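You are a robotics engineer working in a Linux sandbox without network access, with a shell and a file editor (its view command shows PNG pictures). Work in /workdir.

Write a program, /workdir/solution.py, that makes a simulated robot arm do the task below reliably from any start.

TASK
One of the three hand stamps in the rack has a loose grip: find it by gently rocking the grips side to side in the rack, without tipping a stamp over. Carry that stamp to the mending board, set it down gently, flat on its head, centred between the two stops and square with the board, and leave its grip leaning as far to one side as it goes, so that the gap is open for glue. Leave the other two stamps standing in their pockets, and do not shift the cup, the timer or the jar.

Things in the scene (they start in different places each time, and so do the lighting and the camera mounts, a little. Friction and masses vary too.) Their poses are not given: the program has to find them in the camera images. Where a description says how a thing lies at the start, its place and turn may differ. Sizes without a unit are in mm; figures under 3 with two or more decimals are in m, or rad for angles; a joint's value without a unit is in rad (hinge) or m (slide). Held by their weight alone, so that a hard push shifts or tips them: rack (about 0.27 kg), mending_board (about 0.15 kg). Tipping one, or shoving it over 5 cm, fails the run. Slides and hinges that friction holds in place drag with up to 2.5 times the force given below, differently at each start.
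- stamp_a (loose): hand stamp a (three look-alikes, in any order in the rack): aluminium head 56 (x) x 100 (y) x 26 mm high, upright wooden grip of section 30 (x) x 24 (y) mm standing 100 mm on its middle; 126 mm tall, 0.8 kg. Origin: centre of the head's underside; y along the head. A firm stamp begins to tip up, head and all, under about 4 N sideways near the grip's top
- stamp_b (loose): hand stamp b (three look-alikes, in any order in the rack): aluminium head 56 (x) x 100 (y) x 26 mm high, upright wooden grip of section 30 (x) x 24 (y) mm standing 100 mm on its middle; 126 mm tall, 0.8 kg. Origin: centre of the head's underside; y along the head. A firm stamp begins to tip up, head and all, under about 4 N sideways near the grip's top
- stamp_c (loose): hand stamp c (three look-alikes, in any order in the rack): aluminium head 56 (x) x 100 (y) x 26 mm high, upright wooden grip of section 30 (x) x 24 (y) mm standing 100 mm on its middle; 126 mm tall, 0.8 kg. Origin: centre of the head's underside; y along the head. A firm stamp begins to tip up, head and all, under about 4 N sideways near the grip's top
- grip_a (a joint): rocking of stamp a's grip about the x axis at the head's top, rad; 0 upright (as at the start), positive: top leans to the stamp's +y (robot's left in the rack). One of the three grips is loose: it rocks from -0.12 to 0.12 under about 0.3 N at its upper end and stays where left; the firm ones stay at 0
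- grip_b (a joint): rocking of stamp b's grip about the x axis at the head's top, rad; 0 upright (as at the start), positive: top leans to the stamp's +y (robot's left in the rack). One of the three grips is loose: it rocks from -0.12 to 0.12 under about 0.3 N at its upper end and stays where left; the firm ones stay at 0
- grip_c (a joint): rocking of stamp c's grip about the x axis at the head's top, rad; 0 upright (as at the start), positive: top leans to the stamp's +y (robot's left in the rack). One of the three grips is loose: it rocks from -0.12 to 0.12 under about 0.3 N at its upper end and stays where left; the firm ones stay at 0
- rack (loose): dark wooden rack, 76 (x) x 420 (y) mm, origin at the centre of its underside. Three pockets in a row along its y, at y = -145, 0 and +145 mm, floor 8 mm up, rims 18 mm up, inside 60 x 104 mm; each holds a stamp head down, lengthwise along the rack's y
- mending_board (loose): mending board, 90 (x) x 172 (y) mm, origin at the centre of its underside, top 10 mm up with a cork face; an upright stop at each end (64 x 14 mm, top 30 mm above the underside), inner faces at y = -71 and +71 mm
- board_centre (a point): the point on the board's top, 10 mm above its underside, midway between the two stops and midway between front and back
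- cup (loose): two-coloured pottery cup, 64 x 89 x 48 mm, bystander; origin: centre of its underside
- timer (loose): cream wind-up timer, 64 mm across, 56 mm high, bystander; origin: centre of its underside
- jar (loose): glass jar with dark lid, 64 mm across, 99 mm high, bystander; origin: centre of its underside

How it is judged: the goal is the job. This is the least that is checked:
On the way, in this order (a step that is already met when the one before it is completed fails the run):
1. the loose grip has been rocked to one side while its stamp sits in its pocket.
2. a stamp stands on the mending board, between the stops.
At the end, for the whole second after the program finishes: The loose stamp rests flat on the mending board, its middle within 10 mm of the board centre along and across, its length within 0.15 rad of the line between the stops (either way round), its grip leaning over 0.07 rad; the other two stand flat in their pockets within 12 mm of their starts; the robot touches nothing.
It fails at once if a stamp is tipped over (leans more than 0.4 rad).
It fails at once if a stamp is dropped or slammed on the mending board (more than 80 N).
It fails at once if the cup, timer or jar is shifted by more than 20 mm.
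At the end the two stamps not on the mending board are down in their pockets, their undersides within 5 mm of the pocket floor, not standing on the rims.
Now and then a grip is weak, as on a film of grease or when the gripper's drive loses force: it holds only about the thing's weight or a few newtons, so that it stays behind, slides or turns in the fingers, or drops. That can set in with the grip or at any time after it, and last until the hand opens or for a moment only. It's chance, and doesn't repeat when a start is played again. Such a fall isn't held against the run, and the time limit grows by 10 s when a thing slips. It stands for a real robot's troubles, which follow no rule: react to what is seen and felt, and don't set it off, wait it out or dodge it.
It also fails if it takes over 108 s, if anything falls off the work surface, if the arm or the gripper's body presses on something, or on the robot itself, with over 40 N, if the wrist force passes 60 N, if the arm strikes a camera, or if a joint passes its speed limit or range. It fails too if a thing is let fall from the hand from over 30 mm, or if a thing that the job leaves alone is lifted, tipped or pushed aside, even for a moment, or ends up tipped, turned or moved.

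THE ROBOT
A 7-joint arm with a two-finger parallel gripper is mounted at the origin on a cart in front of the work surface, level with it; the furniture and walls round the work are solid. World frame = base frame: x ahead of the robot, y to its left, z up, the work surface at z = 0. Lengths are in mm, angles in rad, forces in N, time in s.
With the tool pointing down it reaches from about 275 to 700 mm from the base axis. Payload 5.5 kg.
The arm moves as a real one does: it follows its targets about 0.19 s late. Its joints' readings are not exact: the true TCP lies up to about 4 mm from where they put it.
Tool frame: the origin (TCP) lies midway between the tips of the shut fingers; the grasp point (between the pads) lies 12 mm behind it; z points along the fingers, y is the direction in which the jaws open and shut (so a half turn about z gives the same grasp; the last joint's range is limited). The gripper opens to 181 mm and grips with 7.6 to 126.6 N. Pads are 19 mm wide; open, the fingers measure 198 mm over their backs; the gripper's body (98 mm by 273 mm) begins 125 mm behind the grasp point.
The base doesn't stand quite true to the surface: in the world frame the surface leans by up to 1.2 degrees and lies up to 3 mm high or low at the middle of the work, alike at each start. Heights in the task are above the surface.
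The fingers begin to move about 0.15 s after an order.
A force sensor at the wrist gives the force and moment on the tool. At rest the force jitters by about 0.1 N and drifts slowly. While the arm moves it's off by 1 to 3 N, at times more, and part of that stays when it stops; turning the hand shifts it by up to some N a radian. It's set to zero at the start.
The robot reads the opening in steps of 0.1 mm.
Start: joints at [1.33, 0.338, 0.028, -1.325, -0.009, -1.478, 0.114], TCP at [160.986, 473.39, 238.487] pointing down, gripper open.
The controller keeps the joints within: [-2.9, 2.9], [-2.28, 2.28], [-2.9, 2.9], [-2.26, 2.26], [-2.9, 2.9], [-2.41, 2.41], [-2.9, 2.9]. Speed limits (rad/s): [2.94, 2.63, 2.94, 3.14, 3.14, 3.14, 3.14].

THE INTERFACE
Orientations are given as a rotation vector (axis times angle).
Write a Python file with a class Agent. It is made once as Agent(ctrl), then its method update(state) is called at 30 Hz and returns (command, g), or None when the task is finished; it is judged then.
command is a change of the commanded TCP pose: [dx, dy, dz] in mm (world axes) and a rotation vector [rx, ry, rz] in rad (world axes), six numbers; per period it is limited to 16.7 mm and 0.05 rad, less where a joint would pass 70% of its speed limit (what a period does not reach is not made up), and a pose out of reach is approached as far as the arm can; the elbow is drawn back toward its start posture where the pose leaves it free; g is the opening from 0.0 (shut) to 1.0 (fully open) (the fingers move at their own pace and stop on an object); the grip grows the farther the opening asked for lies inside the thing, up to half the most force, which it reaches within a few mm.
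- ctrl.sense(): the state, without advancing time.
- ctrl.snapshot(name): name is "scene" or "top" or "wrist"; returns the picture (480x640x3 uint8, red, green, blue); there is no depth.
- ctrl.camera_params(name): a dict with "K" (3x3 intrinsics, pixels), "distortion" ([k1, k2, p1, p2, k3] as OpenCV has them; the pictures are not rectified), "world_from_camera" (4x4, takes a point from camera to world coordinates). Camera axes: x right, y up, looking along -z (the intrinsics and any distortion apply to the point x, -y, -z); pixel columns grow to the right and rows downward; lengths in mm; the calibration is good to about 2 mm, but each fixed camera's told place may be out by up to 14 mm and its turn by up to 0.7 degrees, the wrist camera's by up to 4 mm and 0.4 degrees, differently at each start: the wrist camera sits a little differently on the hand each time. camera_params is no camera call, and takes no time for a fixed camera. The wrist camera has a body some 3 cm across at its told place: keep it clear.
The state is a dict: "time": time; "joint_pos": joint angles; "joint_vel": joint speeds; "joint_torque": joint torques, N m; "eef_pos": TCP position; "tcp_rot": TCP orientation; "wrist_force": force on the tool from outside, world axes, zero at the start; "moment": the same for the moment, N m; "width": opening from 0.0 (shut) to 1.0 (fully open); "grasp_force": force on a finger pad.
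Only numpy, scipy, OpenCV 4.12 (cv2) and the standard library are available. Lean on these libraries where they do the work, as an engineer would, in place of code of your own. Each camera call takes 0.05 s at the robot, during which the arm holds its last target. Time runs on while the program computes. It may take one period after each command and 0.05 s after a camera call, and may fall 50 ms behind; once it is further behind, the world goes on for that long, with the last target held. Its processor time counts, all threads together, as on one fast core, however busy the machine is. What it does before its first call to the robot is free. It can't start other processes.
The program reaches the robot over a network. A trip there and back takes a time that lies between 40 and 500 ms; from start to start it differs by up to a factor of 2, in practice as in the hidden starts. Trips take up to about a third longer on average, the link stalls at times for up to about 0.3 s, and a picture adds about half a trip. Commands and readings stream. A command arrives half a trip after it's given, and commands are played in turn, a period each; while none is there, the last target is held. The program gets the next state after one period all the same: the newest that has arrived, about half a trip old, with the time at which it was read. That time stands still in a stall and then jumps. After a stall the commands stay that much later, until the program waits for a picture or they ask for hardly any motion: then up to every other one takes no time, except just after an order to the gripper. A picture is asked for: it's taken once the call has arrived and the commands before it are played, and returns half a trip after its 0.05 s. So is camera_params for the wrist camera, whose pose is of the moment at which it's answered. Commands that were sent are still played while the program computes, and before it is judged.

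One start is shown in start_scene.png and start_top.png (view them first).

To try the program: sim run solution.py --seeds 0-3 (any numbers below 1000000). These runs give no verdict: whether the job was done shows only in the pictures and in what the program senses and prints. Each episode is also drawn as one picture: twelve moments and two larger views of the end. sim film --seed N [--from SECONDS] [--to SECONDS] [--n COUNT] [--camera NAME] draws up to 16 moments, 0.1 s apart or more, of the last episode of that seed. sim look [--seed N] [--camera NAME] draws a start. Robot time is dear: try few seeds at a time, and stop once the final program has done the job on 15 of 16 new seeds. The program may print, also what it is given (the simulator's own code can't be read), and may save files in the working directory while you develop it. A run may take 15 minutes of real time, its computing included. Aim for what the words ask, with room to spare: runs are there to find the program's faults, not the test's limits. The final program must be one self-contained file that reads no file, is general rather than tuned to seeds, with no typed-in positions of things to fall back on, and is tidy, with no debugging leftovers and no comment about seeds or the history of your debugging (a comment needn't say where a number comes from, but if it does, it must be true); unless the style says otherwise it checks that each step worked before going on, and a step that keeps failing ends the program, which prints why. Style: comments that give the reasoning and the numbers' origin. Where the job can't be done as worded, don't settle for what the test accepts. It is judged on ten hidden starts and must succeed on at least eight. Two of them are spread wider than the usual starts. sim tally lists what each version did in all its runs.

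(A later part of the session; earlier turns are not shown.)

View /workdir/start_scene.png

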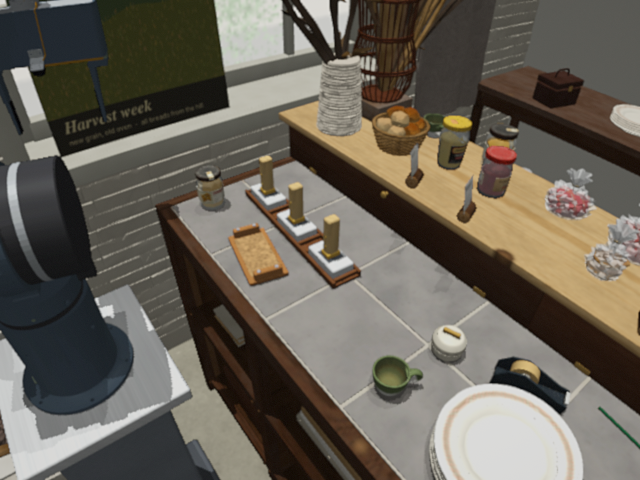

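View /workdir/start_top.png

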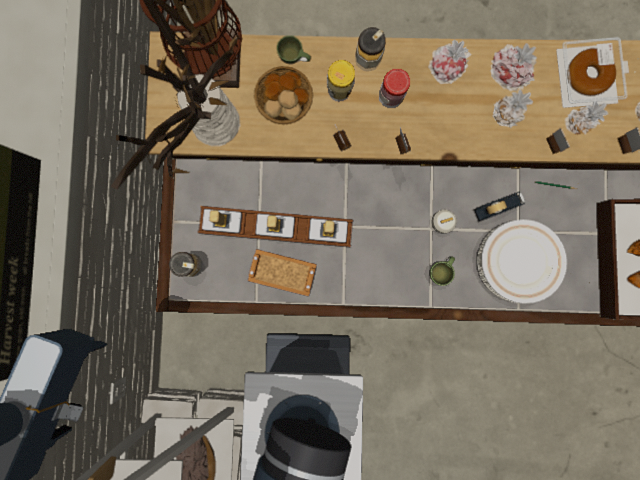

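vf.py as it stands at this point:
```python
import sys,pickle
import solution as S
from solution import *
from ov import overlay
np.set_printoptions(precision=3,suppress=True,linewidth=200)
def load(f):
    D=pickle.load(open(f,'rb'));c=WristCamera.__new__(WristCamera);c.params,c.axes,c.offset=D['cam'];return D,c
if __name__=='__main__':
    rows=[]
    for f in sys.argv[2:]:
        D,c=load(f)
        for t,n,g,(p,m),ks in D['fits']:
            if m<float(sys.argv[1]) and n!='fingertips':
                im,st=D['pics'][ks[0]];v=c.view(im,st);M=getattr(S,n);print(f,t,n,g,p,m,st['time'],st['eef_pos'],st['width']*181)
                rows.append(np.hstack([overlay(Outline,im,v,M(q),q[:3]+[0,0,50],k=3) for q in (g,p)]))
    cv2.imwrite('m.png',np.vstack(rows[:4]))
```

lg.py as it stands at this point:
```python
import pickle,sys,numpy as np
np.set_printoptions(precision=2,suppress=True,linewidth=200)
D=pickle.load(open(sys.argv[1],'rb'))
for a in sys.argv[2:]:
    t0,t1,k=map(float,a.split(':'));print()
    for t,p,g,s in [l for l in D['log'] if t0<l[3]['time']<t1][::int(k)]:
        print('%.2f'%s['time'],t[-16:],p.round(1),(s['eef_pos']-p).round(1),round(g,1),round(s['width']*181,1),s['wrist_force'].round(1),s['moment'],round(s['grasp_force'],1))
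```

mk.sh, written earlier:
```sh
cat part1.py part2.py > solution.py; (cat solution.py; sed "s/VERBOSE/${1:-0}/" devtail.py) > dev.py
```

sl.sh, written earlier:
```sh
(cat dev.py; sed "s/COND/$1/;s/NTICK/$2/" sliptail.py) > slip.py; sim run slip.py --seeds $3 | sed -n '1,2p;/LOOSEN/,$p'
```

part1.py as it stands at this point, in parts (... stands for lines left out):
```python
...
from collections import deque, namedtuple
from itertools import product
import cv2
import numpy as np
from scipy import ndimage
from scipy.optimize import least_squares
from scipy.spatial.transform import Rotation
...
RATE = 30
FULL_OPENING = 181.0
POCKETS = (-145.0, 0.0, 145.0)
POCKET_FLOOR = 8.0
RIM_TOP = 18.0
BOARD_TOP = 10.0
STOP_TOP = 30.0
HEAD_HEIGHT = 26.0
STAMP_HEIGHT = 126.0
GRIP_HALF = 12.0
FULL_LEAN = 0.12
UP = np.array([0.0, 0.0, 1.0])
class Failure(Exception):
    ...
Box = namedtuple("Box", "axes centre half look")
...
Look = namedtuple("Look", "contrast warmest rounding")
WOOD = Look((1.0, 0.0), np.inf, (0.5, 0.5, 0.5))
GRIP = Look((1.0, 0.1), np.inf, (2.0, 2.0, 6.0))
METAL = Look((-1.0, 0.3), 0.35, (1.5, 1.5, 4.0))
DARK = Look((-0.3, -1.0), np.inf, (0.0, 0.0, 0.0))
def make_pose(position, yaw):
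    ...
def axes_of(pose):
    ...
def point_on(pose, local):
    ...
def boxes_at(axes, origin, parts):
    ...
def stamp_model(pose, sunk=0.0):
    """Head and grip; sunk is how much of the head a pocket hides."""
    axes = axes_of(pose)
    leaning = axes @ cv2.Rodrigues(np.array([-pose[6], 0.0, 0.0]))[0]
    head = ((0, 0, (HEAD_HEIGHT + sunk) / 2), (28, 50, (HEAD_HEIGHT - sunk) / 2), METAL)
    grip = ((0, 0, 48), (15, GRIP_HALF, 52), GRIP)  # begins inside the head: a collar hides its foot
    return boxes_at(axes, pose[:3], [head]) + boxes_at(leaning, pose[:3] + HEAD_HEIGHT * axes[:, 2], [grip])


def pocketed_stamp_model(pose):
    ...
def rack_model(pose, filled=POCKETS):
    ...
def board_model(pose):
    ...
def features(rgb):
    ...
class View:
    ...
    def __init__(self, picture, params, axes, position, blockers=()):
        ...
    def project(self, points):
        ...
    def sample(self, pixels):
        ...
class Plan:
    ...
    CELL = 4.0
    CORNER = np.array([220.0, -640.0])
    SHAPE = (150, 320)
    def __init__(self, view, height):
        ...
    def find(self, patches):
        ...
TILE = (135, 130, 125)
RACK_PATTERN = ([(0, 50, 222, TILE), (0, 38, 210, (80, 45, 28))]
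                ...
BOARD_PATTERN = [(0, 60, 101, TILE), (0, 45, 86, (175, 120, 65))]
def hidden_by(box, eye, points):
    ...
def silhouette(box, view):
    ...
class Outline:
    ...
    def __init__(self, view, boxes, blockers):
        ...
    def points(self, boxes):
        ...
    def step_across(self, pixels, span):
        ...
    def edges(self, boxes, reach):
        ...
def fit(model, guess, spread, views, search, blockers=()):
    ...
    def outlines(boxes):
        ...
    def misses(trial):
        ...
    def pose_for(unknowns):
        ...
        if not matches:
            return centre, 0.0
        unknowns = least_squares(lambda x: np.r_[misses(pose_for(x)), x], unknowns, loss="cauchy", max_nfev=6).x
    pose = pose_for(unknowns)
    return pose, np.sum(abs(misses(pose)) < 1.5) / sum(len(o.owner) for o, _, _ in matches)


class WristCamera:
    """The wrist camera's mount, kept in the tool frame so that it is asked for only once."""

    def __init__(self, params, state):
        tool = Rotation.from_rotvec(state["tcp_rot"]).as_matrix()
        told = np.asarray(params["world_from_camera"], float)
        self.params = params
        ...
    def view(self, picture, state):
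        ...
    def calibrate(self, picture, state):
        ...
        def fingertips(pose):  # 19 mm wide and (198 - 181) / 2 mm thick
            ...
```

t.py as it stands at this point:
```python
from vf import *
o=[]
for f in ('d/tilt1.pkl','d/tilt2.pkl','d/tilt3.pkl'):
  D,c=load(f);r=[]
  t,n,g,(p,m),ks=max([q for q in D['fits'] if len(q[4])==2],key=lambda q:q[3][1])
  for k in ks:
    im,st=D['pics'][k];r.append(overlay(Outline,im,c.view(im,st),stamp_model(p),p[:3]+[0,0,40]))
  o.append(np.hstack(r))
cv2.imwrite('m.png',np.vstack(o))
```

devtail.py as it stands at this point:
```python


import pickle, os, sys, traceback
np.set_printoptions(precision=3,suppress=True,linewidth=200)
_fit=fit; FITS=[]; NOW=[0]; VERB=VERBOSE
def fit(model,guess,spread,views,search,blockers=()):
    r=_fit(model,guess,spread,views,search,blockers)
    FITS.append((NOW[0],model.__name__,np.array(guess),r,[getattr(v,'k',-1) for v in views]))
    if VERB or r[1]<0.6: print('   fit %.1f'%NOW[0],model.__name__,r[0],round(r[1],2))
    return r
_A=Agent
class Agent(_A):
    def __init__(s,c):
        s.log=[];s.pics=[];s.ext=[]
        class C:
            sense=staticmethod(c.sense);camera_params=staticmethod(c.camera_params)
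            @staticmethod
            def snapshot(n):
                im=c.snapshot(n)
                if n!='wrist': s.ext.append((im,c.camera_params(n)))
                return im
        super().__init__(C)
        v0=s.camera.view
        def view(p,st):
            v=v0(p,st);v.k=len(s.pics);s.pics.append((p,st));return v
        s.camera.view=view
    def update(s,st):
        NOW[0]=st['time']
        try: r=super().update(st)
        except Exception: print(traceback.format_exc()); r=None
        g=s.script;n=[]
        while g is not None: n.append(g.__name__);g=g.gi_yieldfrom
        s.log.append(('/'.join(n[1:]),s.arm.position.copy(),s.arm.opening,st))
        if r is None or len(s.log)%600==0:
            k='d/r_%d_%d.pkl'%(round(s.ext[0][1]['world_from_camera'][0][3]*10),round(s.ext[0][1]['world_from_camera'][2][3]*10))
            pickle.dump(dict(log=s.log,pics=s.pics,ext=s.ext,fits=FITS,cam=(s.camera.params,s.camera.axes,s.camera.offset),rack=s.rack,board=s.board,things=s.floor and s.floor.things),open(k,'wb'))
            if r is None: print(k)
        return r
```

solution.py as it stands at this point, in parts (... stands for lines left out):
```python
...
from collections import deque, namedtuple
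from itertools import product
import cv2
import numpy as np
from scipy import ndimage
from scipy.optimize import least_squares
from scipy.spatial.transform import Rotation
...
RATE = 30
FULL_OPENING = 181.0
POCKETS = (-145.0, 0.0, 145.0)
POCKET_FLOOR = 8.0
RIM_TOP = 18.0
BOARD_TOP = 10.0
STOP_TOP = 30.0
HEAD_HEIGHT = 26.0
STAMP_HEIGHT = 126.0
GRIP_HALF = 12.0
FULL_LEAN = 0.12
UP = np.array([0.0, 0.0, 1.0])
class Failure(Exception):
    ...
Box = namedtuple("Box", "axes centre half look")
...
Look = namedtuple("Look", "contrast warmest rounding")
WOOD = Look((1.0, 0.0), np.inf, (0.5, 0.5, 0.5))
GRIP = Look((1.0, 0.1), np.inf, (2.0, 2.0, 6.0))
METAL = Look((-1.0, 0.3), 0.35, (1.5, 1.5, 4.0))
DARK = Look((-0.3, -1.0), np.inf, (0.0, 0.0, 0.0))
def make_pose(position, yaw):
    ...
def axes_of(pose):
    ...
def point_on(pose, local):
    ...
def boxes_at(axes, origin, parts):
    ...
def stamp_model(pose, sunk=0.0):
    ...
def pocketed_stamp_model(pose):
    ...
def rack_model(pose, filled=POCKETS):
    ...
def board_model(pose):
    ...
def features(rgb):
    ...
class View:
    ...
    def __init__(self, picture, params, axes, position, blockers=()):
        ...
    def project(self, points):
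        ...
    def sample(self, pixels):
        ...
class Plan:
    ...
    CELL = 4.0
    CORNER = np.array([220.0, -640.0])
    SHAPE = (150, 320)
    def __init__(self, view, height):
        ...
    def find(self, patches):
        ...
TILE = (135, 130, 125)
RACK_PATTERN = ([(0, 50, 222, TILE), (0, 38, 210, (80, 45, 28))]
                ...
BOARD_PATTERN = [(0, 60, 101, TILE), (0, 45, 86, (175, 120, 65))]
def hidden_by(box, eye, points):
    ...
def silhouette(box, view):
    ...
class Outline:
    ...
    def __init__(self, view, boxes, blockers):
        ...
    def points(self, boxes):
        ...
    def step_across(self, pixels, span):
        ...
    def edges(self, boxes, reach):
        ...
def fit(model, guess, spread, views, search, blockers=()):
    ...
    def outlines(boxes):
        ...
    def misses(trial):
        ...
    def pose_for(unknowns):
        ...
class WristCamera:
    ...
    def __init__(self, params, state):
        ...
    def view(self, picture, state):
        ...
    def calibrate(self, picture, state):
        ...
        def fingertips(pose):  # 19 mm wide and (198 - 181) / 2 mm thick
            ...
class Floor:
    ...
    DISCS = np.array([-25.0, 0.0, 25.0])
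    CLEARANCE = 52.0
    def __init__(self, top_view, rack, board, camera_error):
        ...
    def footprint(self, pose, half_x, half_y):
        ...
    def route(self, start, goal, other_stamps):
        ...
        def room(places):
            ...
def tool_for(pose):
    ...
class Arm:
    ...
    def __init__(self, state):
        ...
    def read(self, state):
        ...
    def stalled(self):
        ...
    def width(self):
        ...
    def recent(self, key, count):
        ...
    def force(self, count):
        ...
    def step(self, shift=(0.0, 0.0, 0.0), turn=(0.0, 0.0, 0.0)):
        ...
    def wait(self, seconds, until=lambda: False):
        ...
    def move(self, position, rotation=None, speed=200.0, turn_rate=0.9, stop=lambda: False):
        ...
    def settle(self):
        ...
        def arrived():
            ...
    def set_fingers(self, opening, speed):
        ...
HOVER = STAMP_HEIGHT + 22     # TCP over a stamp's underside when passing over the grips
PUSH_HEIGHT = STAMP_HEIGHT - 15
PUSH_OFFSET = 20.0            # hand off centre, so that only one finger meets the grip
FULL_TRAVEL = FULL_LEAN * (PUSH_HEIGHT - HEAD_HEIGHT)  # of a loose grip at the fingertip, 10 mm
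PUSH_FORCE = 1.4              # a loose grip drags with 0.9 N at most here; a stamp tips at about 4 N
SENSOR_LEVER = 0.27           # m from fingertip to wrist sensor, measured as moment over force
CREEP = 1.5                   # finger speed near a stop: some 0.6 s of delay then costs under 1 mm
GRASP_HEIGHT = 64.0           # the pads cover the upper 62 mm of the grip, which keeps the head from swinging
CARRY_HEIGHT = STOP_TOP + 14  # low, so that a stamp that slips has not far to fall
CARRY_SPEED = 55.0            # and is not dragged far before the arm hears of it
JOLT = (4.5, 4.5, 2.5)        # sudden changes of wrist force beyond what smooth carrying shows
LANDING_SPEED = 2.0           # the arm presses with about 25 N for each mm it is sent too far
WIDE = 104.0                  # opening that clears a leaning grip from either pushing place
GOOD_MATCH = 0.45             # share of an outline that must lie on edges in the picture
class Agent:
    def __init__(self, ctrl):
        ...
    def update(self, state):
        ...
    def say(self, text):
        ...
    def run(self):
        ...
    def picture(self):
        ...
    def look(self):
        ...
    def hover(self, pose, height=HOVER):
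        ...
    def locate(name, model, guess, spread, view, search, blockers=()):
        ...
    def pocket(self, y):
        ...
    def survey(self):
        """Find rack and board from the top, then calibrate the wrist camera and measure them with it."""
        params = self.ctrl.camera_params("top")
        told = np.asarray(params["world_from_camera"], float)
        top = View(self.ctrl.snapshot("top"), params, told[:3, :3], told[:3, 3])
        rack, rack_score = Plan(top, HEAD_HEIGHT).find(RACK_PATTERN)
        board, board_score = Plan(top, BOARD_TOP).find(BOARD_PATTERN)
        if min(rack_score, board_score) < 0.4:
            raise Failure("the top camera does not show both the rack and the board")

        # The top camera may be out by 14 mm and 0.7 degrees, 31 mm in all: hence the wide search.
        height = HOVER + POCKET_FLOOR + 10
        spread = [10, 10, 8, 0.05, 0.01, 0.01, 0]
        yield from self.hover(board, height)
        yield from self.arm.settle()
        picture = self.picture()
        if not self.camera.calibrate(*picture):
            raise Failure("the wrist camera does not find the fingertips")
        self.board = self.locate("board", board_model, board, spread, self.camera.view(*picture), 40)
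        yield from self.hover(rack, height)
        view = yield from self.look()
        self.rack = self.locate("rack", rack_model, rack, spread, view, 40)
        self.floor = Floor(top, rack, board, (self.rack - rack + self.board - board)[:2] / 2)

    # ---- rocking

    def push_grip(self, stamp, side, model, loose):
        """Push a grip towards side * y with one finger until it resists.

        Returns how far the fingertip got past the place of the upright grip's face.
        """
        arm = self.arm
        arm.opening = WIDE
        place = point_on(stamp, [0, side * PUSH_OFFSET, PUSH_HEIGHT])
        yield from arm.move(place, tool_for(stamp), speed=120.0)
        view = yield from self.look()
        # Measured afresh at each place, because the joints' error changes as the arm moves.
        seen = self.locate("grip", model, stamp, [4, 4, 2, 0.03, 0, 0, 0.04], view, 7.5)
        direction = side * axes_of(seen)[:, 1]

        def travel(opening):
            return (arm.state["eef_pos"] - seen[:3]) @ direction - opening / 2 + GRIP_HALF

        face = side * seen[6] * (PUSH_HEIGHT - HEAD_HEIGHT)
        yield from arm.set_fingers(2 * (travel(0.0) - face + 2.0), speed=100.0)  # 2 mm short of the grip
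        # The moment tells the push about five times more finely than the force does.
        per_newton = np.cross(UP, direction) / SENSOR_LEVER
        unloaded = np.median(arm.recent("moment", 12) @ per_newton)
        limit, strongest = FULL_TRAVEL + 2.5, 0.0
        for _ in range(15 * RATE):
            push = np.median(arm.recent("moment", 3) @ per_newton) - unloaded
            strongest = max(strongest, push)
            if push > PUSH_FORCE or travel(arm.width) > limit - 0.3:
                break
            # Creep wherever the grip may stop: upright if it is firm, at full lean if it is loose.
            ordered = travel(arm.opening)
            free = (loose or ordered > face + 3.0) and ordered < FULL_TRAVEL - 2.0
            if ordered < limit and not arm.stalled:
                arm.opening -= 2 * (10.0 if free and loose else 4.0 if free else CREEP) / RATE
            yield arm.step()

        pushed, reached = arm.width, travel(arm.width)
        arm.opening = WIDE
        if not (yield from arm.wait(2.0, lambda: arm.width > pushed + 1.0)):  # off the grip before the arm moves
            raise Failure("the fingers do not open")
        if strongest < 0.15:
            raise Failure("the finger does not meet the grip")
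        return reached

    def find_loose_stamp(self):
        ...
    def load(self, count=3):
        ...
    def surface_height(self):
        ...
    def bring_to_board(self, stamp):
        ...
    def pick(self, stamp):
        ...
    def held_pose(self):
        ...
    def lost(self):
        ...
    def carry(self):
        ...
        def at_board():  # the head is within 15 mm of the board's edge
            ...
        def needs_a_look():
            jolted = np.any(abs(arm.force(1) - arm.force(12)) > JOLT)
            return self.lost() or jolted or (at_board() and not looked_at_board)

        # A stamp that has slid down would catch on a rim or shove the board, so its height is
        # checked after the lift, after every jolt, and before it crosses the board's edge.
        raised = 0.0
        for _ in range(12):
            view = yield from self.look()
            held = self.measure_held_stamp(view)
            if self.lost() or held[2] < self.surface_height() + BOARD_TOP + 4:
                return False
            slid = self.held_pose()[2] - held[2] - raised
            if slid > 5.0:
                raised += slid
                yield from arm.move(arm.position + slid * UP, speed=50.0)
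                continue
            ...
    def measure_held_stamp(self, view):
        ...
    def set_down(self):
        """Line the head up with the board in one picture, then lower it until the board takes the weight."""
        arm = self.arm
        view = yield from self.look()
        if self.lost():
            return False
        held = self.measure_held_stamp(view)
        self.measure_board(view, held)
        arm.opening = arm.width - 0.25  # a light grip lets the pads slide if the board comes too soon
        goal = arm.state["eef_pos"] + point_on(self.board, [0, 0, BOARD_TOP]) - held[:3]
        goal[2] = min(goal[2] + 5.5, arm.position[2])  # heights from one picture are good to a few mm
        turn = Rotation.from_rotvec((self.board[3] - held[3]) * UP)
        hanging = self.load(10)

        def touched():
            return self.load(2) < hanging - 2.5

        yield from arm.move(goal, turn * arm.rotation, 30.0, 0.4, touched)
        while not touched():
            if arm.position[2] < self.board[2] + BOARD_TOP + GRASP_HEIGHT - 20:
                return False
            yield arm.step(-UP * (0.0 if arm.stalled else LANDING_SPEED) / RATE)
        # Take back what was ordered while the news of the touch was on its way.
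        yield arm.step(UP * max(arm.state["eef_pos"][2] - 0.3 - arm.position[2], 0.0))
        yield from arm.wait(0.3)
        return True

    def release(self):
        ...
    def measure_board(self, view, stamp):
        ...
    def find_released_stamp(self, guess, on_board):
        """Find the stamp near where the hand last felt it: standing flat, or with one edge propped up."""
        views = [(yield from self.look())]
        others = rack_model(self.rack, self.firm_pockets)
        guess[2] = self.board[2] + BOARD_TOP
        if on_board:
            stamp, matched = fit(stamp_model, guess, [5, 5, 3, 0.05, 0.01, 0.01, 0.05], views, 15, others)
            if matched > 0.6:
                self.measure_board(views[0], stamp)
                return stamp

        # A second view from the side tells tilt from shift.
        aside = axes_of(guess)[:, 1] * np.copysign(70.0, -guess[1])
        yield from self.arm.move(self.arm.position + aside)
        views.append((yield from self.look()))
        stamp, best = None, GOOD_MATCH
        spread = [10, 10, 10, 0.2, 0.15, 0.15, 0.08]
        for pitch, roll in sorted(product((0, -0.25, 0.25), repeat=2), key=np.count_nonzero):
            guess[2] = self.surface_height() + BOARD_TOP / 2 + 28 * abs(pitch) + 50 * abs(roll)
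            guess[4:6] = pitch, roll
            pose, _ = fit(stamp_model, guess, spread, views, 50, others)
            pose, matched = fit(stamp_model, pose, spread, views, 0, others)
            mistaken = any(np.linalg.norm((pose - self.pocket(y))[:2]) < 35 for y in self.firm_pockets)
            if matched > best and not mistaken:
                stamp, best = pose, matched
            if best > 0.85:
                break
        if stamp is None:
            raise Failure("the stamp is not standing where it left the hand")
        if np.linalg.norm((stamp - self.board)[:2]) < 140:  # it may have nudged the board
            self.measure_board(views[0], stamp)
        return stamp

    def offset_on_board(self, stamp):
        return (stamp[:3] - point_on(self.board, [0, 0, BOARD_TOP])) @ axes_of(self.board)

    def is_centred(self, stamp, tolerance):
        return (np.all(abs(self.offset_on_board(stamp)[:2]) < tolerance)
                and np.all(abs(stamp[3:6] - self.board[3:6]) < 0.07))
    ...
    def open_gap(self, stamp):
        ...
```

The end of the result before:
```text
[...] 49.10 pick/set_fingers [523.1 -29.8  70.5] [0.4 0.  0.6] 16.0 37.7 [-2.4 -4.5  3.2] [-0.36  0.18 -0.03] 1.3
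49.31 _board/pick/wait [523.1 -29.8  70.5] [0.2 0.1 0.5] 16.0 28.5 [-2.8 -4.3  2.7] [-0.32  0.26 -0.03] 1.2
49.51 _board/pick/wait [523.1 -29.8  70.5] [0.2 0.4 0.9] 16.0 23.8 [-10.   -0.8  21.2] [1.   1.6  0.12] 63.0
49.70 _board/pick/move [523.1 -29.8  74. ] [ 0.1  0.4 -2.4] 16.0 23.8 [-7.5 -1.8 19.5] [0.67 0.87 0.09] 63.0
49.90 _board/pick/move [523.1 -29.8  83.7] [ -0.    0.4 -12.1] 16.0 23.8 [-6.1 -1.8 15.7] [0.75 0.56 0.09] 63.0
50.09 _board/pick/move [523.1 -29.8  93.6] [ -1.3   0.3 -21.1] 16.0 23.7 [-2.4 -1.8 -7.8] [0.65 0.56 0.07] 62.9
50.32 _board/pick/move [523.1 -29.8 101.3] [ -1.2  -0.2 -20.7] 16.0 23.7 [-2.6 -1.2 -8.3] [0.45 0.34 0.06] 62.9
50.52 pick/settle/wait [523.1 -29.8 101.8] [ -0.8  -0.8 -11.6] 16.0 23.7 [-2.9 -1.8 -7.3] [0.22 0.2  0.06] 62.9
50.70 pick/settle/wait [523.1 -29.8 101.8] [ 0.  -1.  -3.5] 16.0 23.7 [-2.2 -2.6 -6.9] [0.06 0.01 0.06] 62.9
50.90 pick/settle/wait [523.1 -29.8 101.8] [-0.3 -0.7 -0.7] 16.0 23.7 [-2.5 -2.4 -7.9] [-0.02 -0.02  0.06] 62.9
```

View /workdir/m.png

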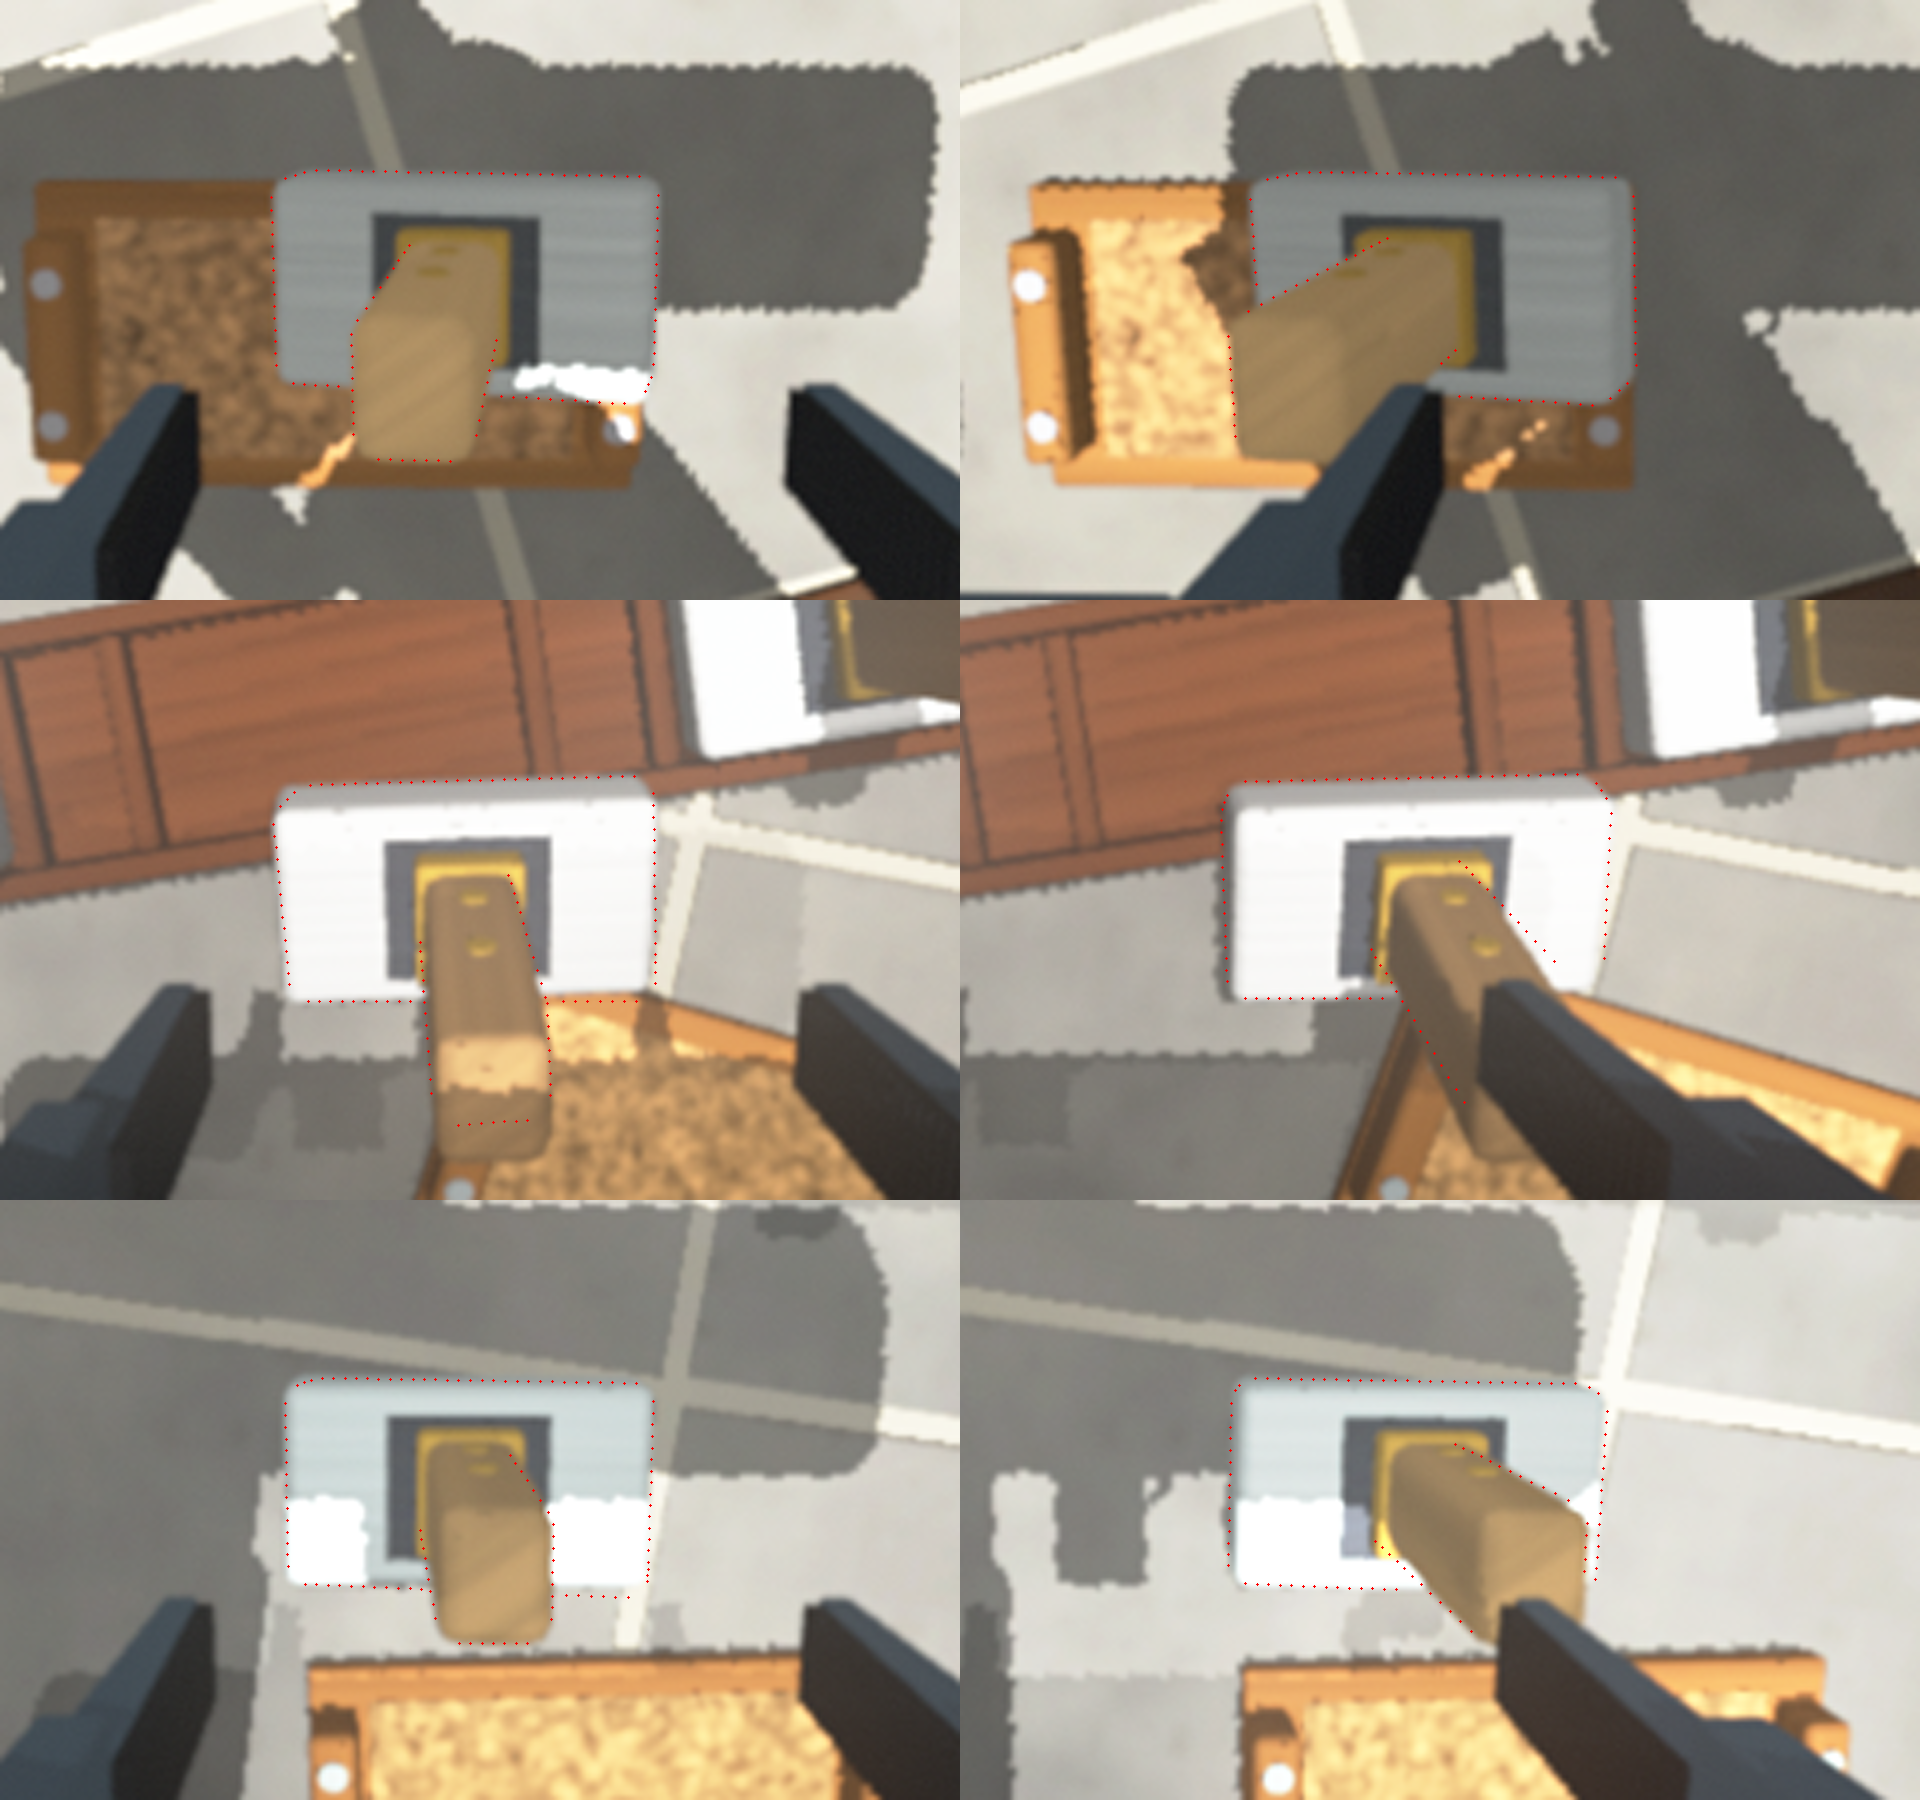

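```bash
cd /workdir; python3 - <<'E'
s=open('part1.py').read()
s=s.replace("    leaning = axes @ cv2.Rodrigues(np.array([-pose[6], 0.0, 0.0]))[0]","    lean = np.clip(pose[6], -1.1 * FULL_LEAN, 1.1 * FULL_LEAN)\n    leaning = axes @ cv2.Rodrigues(np.array([-lean, 0.0, 0.0]))[0]")
open('part1.py','w').write(s)
E
sh mk.sh 1; cat > t.py <<'E'
from vf import *
import time
o=[]
for f in ('d/tilt1.pkl','d/tilt2.pkl','d/tilt3.pkl'):
  D,c=load(f);r=[]
  t,n,g,_,ks=[q for q in D['fits'] if len(q[4])==2][0]
  for k in ks:
    im,st=D['pics'][k];v=c.view(im,st);R=[];t=time.process_time()
    for pitch,roll in sorted(product((0,-.17,.17,-.34,.34),(0,-.22,.22)),key=np.count_nonzero):
        g[2]=-3+28*abs(pitch)+50*abs(roll);g[4:6]=pitch,roll;sp=[10,10,6,.2,.1,.08,.06]
        p,m=fit(stamp_model,g,sp,[v],40);R.append((m,p))
    R.sort(key=lambda q:-q[0]);print(f,k,time.process_time()-t)
    for q in R[:3]:print('  %.2f'%q[0],q[1])
    p=R[0][1];r.append(overlay(Outline,im,v,stamp_model(p),p[:3]+[0,0,40],k=3))
  o.append(np.hstack(r))
cv2.imwrite('m.png',np.vstack(o))
E
python3 t.py
```

View /workdir/m.png

```text
d/tilt1.pkl 6 1.6955236630000001
  0.77 [464.274 123.175  11.694  -0.291   0.016  -0.249  -0.127]
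  0.76 [464.46  123.916  11.745  -0.301   0.017  -0.163  -0.025]
  0.73 [464.822 123.406  11.844  -0.284  -0.045  -0.193  -0.004]
d/tilt1.pkl 7 1.5188334290000003
  0.78 [464.61  124.76    9.026  -0.29   -0.02   -0.213  -0.026]
  0.77 [464.664 124.709   9.335  -0.29   -0.022  -0.213  -0.02 ]
  0.77 [464.831 125.724   6.566  -0.3    -0.077  -0.105  -0.032]
d/tilt2.pkl 10 1.6881444010000006
  0.82 [528.967 -36.071   2.965   0.217  -0.048  -0.029  -0.005]
  0.80 [532.16  -34.569   4.72    0.197  -0.365   0.024  -0.023]
  0.79 [531.917 -34.667   4.096   0.199  -0.351   0.021  -0.023]
d/tilt2.pkl 11 1.604251734
  0.77 [534.094 -37.653  11.044   0.256  -0.45   -0.086   0.07 ]
  0.75 [529.407 -39.946   4.255   0.222  -0.073  -0.077   0.024]
  0.75 [529.615 -38.858  14.36    0.21    0.082  -0.075   0.133]
d/tilt3.pkl 8 1.5378925089999997
  0.81 [520.123 -45.454 -11.572   0.129   0.      0.002  -0.008]
  0.80 [520.131 -45.426 -11.358   0.129   0.      0.003  -0.006]
  0.76 [519.331 -45.306  -6.183   0.132   0.136   0.029   0.038]
d/tilt3.pkl 9 1.0010176810000004
  0.81 [519.627 -49.576 -10.448   0.12    0.009  -0.026  -0.015]
  0.81 [519.698 -49.503 -10.02    0.12    0.009  -0.028  -0.017]
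  0.81 [519.672 -49.462 -10.22    0.119   0.009  -0.022  -0.01 ]
```

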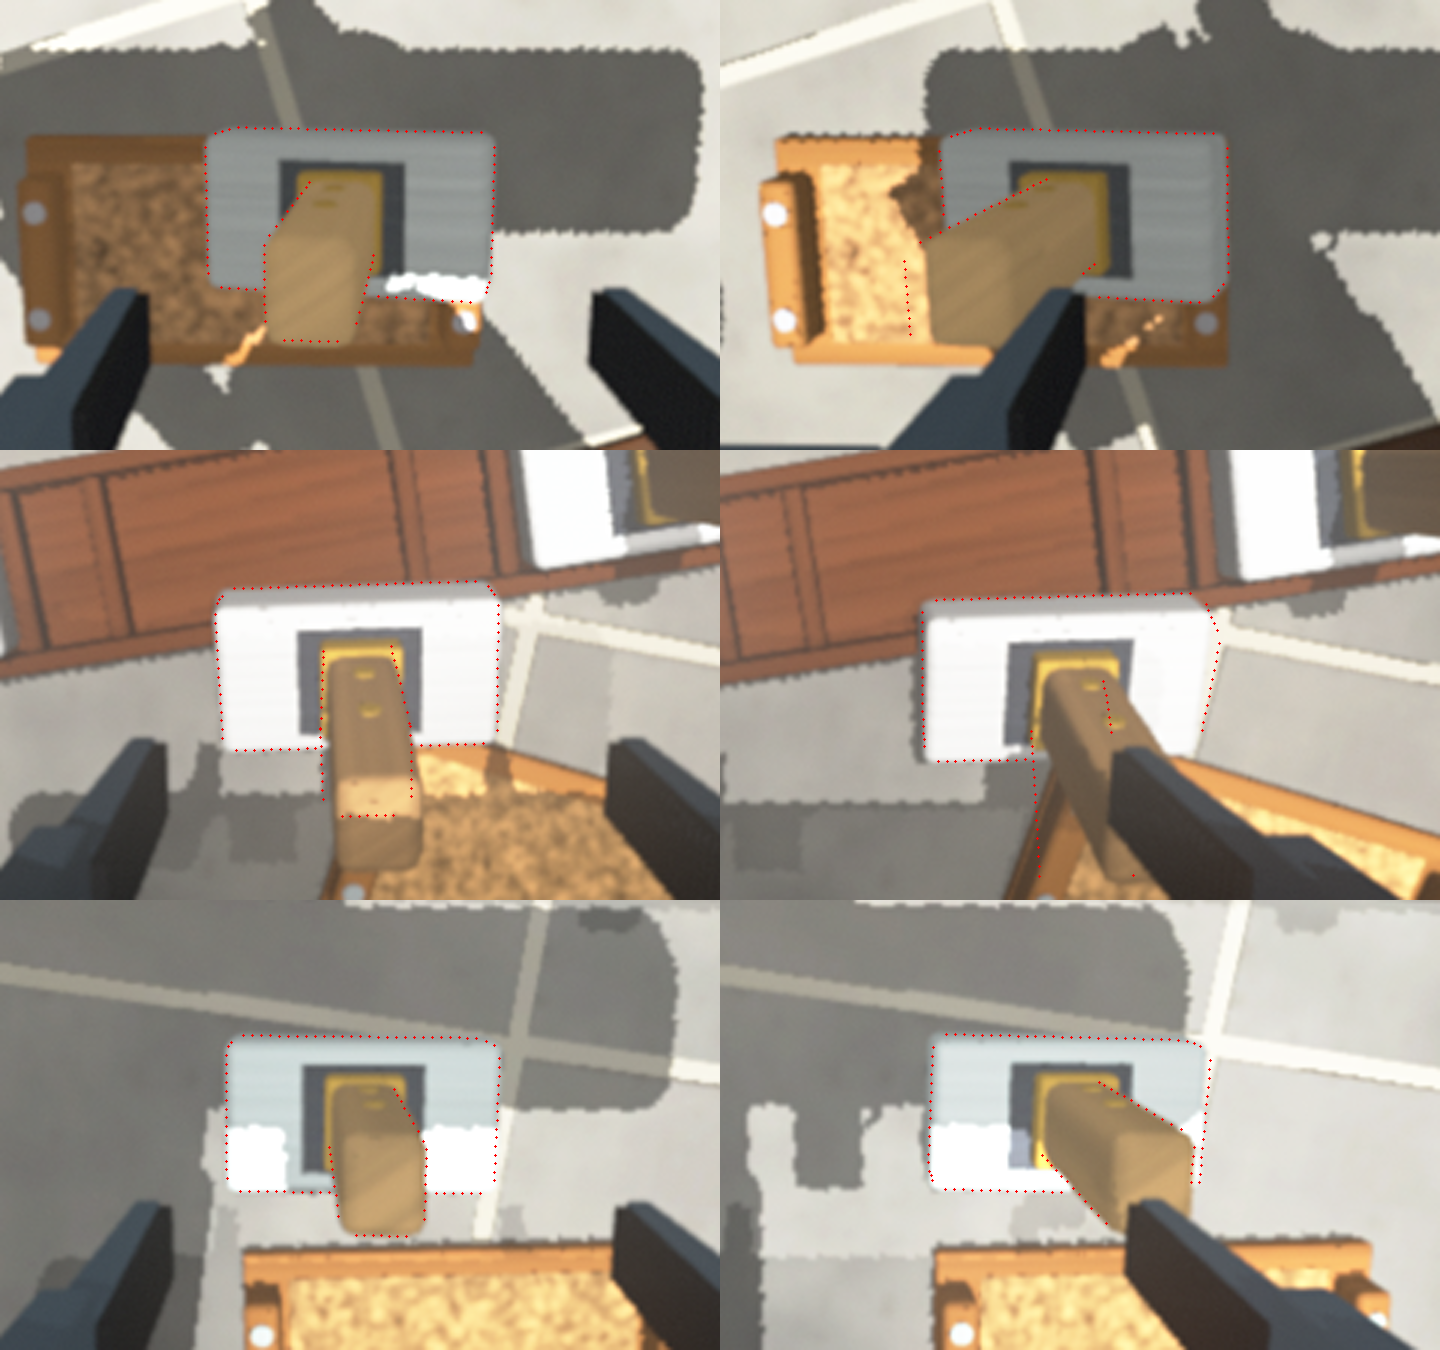

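```bash
cd /workdir; python3 - <<'E'
def rep(a,b):
    global s
    assert s.count(a)==1,a
    s=s.replace(a,b)
s=open('part1.py').read()
a=s.index('def fit(');b=s.index('class WristCamera')
s=s[:a]+'''def fit(model, guess, spread, view, search, blockers=()):
    """Fit a model's outline to a view; returns the pose and the share of the outline matched.

    spread is how far each number of the pose may plausibly lie from the guess (0: fixed).
    All level shifts up to search mm are tried first, then the nearby edges draw the pose in.
    """
    def pose_for(unknowns):  # the unknowns are in units of their spread
        pose = centre.copy()
        pose[spread > 0] += unknowns * spread[spread > 0]
        return pose

    def misses(unknowns):
        pixels = view.project(outline.points(model(pose_for(unknowns))))
        return np.sum((pixels - edges) * outline.normal, 1)[found]

    centre, spread = np.array(guess, float), np.array(spread, float)
    boxes = model(centre)
    outline = Outline(view, boxes, blockers)
    if not outline.owner.size:
        return centre, 0.0
    steps = np.arange(-search, search + 0.1, 2.5)
    shifts = np.array(list(product(steps, steps, [0.0])))
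    expected, _ = outline.step_across(view.project(outline.points(boxes) + shifts[:, None]), 2.5)
    votes = np.clip(expected, -0.1, 0.25).sum(1)  # clipped, so that many edges outvote a few strong ones
    centre[:3] += shifts[votes.argmax()]

    best = np.zeros(np.count_nonzero(spread))
    for reach in (7, 5, 3, 3):
        boxes = model(pose_for(best))
        outline = Outline(view, boxes, blockers)
        if not outline.owner.size:
            return centre, 0.0
        edges, found = outline.edges(boxes, reach)
        best = least_squares(lambda x: np.r_[misses(x), x], best, loss="cauchy", max_nfev=6).x
    return pose_for(best), np.sum(abs(misses(best)) < 1.5) / outline.owner.size


'''+s[b:]
s=s.replace("[view]","view")
open('part1.py','w').write(s)
s=open('part2.py').read()
s=s.replace("[view]","view")
a=s.index('        views = [(yield');b=s.index('    def offset_on_board')
s=s[:a]+'''        view = yield from self.look()
        others = rack_model(self.rack, self.firm_pockets)
        stamp, best = None, 0.0
        if on_board:
            guess[2] = self.board[2] + BOARD_TOP
            stamp, best = fit(stamp_model, guess, [5, 5, 3, 0.05, 0.01, 0.01, 0.05], view, 15, others)
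        if best < 0.65:
            for pitch, roll in sorted(product((0, -0.17, 0.17, -0.34, 0.34), (0, -0.22, 0.22)), key=np.linalg.norm):
                guess[2] = self.surface_height() + BOARD_TOP / 2 + 28 * abs(pitch) + 50 * abs(roll)
                guess[4:6] = pitch, roll
                pose, matched = fit(stamp_model, guess, [10, 10, 6, 0.2, 0.1, 0.08, 0.06], view, 50, others)
                mistaken = any(np.linalg.norm((pose - self.pocket(y))[:2]) < 35 for y in self.firm_pockets)
                if matched > best + 0.02 and not mistaken:  # more tilt has to earn its place
                    stamp, best = pose, matched
                if best > 0.85:
                    break
        if best < GOOD_MATCH:
            raise Failure("the stamp is not standing where it left the hand")
        if np.linalg.norm((stamp - self.board)[:2]) < 140:  # it may have nudged the board
            self.measure_board(view, stamp)
        return stamp

'''+s[b:]
rep('''            if self.lost() or held[2] < self.surface_height() + BOARD_TOP + 4:
                return False
            slid = self.held_pose()[2] - held[2] - raised
''','''            slid = self.held_pose()[2] - held[2] - raised
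            propped = (slid > 10.0 or abs(held[4]) > 0.15) and self.load() < 0.8 * self.weight
            if self.lost() or propped or held[2] < self.surface_height() + BOARD_TOP + 4:
                return False
''')
rep('''        goal[2] = min(goal[2] + 5.5, arm.position[2])  # heights from one picture are good to a few mm
''','''        # Stop short: heights from one picture are good to about 3 mm, and a tilted head hangs lower.
        goal[2] = min(goal[2] + 5.5 + 28 * abs(held[4]) + 50 * abs(held[5]), arm.position[2])
''')
rep("[5, 5, 2, 0.03, 0, 0, 0], view, 15,","[5, 5, 2, 0.05, 0, 0, 0], view, 30,")
open('part2.py','w').write(s)
E
sed -i "s/for v in views\]/for v in [views]]/" devtail.py; sh mk.sh 0; sh sl.sh "e>35" 999 9; sh sl.sh "e>115" 999 13; sh sl.sh "'pick' in tag and st['grasp_force']>30" 999 7
sed 's/goal\[2\] + 5.5/goal[2] - 6/' dev.py > slip.py; sim run slip.py --seeds 3; python3 lg.py d/r_4317_13873.pkl 30:60:4 | grep set_down
```

```text
seed 9: ran (66.47 s, 2.73 s of it while the program computed)
  peaks (forces smoothed over 0.04 s; joint_speed as a share of its limit): {'wrist_N': 8.98, 'joint_speed': 0.26}
    LOOSEN 32.0583 [552.747  -7.592 102.405]
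       fit 36.2 stamp_model [531.368 -39.674   4.803   0.188   0.026  -0.222   0.005] 0.55
       fit 36.2 stamp_model [529.704 -34.386   8.211   0.195   0.074   0.206  -0.024] 0.54
       fit 36.2 stamp_model [531.326 -34.527   4.685   0.182  -0.126   0.102  -0.067] 0.57
       fit 36.2 stamp_model [524.93  -37.021   9.375   0.196   0.326   0.038  -0.011] 0.58
     36.7 s: the stamp slipped
     64.9 s: done: off centre -1.5 mm across and +0.1 mm along, turned -0.011 rad, grip leaning 0.126 rad
    d/r_4075_13838.pkl
seed 9 drawn, picture: /workdir/pics/film_25_9.png
1 run
seed 13: ran (71.82 s, 3.42 s of it while the program computed)
  peaks (forces smoothed over 0.04 s; joint_speed as a share of its limit): {'wrist_N': 13.22, 'joint_speed': 0.31}
    LOOSEN 34.825 [560.733 -20.004 101.867]
       fit 39.0 stamp_model [522.526 -47.741  -6.849   0.159  -0.281  -0.143   0.127] 0.52
       fit 39.0 stamp_model [521.964 -41.617  16.768   0.117   0.061  -0.058   0.029] 0.41
       fit 39.0 stamp_model [519.351 -49.367  -5.183   0.141   0.153  -0.207   0.045] 0.59
       fit 39.0 stamp_model [518.876 -44.161  -6.688   0.122   0.132   0.104  -0.003] 0.58
       fit 39.0 stamp_model [503.2   -43.543  21.229   0.162   0.293   0.026   0.011] 0.58
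       fit 39.0 stamp_model [522.579 -47.68   -8.336   0.163  -0.296  -0.145   0.132] 0.48
       fit 39.0 stamp_model [504.514 -61.335  16.718   0.161   0.302  -0.195  -0.081] 0.46
       fit 39.0 stamp_model [501.551 -41.144  18.207   0.173   0.355   0.192   0.006] 0.38
     39.3 s: the stamp slipped
       fit 48.1 stamp_model [500.898 -50.532   8.758   0.134  -0.008  -0.006   0.007] 0.56
     70.1 s: done: off centre +0.6 mm across and +0.8 mm along, turned +0.001 rad, grip leaning 0.125 rad
    d/r_4286_13694.pkl
seed 13 drawn, picture: /workdir/pics/film_26_13.png
1 run
seed 7: ran (69.42 s, 2.12 s of it while the program computed)
  peaks (forces smoothed over 0.04 s; joint_speed as a share of its limit): {'wrist_N': 24.8, 'joint_speed': 0.25}
    LOOSEN 30.3333 [583.258 -27.543  64.761]
     35.3 s: the stamp slipped
       fit 41.5 stamp_model [574.735 -22.728  -7.013   0.014  -0.003  -0.003  -0.   ] 0.58
       fit 41.5 stamp_model [575.177 -23.126  -4.151   0.015  -0.004  -0.006   0.006] 0.58
       fit 44.9 stamp_model [513.654   4.531   5.455   0.002  -0.014   0.016  -0.011] 0.5
       fit 48.5 stamp_model [427.358  48.166  13.843  -0.196   0.001   0.004   0.   ] 0.6
     67.8 s: done: off centre -0.5 mm across and +1.0 mm along, turned +0.004 rad, grip leaning 0.125 rad
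    d/r_4236_13549.pkl
seed 7 drawn, picture: /workdir/pics/film_27_7.png
1 run
seed 3: ran (55.73 s, 1.73 s of it while the program computed)
  peaks (forces smoothed over 0.04 s; joint_speed as a share of its limit): {'wrist_N': 38.75, 'joint_speed': 0.2}
  printed:
     25.6 s: the grip in the pocket at +0 mm has 19.4 mm of play
     54.1 s: done: off centre -1.8 mm across and +1.0 mm along, turned +0.001 rad, grip leaning 0.118 rad
    d/r_4317_13873.pkl
seed 3 drawn, picture: /workdir/pics/film_28_3.png
1 run
40.20 rd/set_down/move [455.1 166.6 101.2] [0.2 0.3 0.5] 23.5 23.7 [-0.2 -2.6 -7.3] [-0.06 -0.   -0.02] 63.3
40.33 rd/set_down/move [455.2 166.6  99.2] [0.2 0.3 2.5] 23.5 23.7 [ 0.2 -2.5 -7.6] [-0.06  0.01 -0.02] 63.3
40.45 rd/set_down/move [455.2 166.6  95.4] [0.2 0.4 6.4] 23.5 23.7 [ 0.1 -2.4 -7.4] [-0.06  0.   -0.02] 63.3
40.58 rd/set_down/move [455.3 166.5  91.4] [ 0.1  0.4 10.3] 23.5 23.7 [-0.1 -2.5 -7.7] [-0.05  0.   -0.02] 63.3
40.67 rd/set_down/move [455.3 166.4  87.5] [ 0.1  0.4 14.3] 23.5 23.7 [ 0.1 -2.6 -7.6] [-0.04  0.   -0.01] 63.3
40.81 rd/set_down/move [455.3 166.4  83.5] [-0.2  0.3 17.9] 23.5 23.9 [-0.1 -2.2 -7.2] [-0.05 -0.03 -0.02] 19.9
40.99 rd/set_down/move [455.4 166.3  79.6] [ 1.5  1.3 19.6] 23.5 23.9 [ 0.6 -2.7 -7.4] [-0.06 -0.02 -0.02] 19.9
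41.10 rd/set_down/move [455.4 166.3  75.6] [ 2.9  2.  21.3] 23.5 23.9 [ 0.6 -2.2 -7.1] [ 0.01 -0.14 -0.01] 19.9
41.25 rd/set_down/move [455.5 166.2  71.7] [ 0.8  1.  19.7] 23.5 23.9 [ 0.2 -2.4 -7.2] [-0.08  0.05 -0.02] 19.9
41.39 rd/set_down/move [455.5 166.2  67.7] [ 0.4  0.7 19. ] 23.5 23.9 [ 0.4 -2.9 -8. ] [-0.05  0.01 -0.02] 19.9
41.51 rd/set_down/move [455.6 166.1  63.8] [ 0.2  0.7 19.4] 23.5 23.9 [-0.5 -2.5 -7.9] [-0.05  0.01 -0.02] 19.9
41.66 rd/set_down/move [455.6 166.1  60.5] [ 0.1  0.6 18.1] 23.5 23.9 [-0.1 -2.2 -7.9] [-0.05  0.01 -0.02] 19.9
41.79 rd/set_down/move [455.6 166.1  59.8] [ 0.   0.5 14.8] 23.5 23.9 [ 0.1 -2.7 -7.9] [-0.05 -0.   -0.02] 19.9
41.92 o_board/set_down [455.6 166.1  59.6] [ 0.1  0.4 11.1] 23.5 23.9 [ 0.4 -2.7 -7.3] [-0.05  0.   -0.02] 19.9
42.07 o_board/set_down [455.6 166.1  59.3] [0.1 0.4 7.2] 23.5 23.9 [ 0.3 -3.  -7.8] [-0.06 -0.   -0.02] 19.9
42.18 rd/set_down/wait [455.6 166.1  65.3] [ 0.7  0.2 -0.8] 23.5 23.9 [-7.6 -3.6 37.4] [-0.42  2.06 -0.03] 19.9
42.33 rd/set_down/wait [455.6 166.1  65.3] [ 1.6 -0.1 -2.5] 23.5 23.9 [-4.6 -3.8 37.5] [-0.6   1.3  -0.02] 19.9
```

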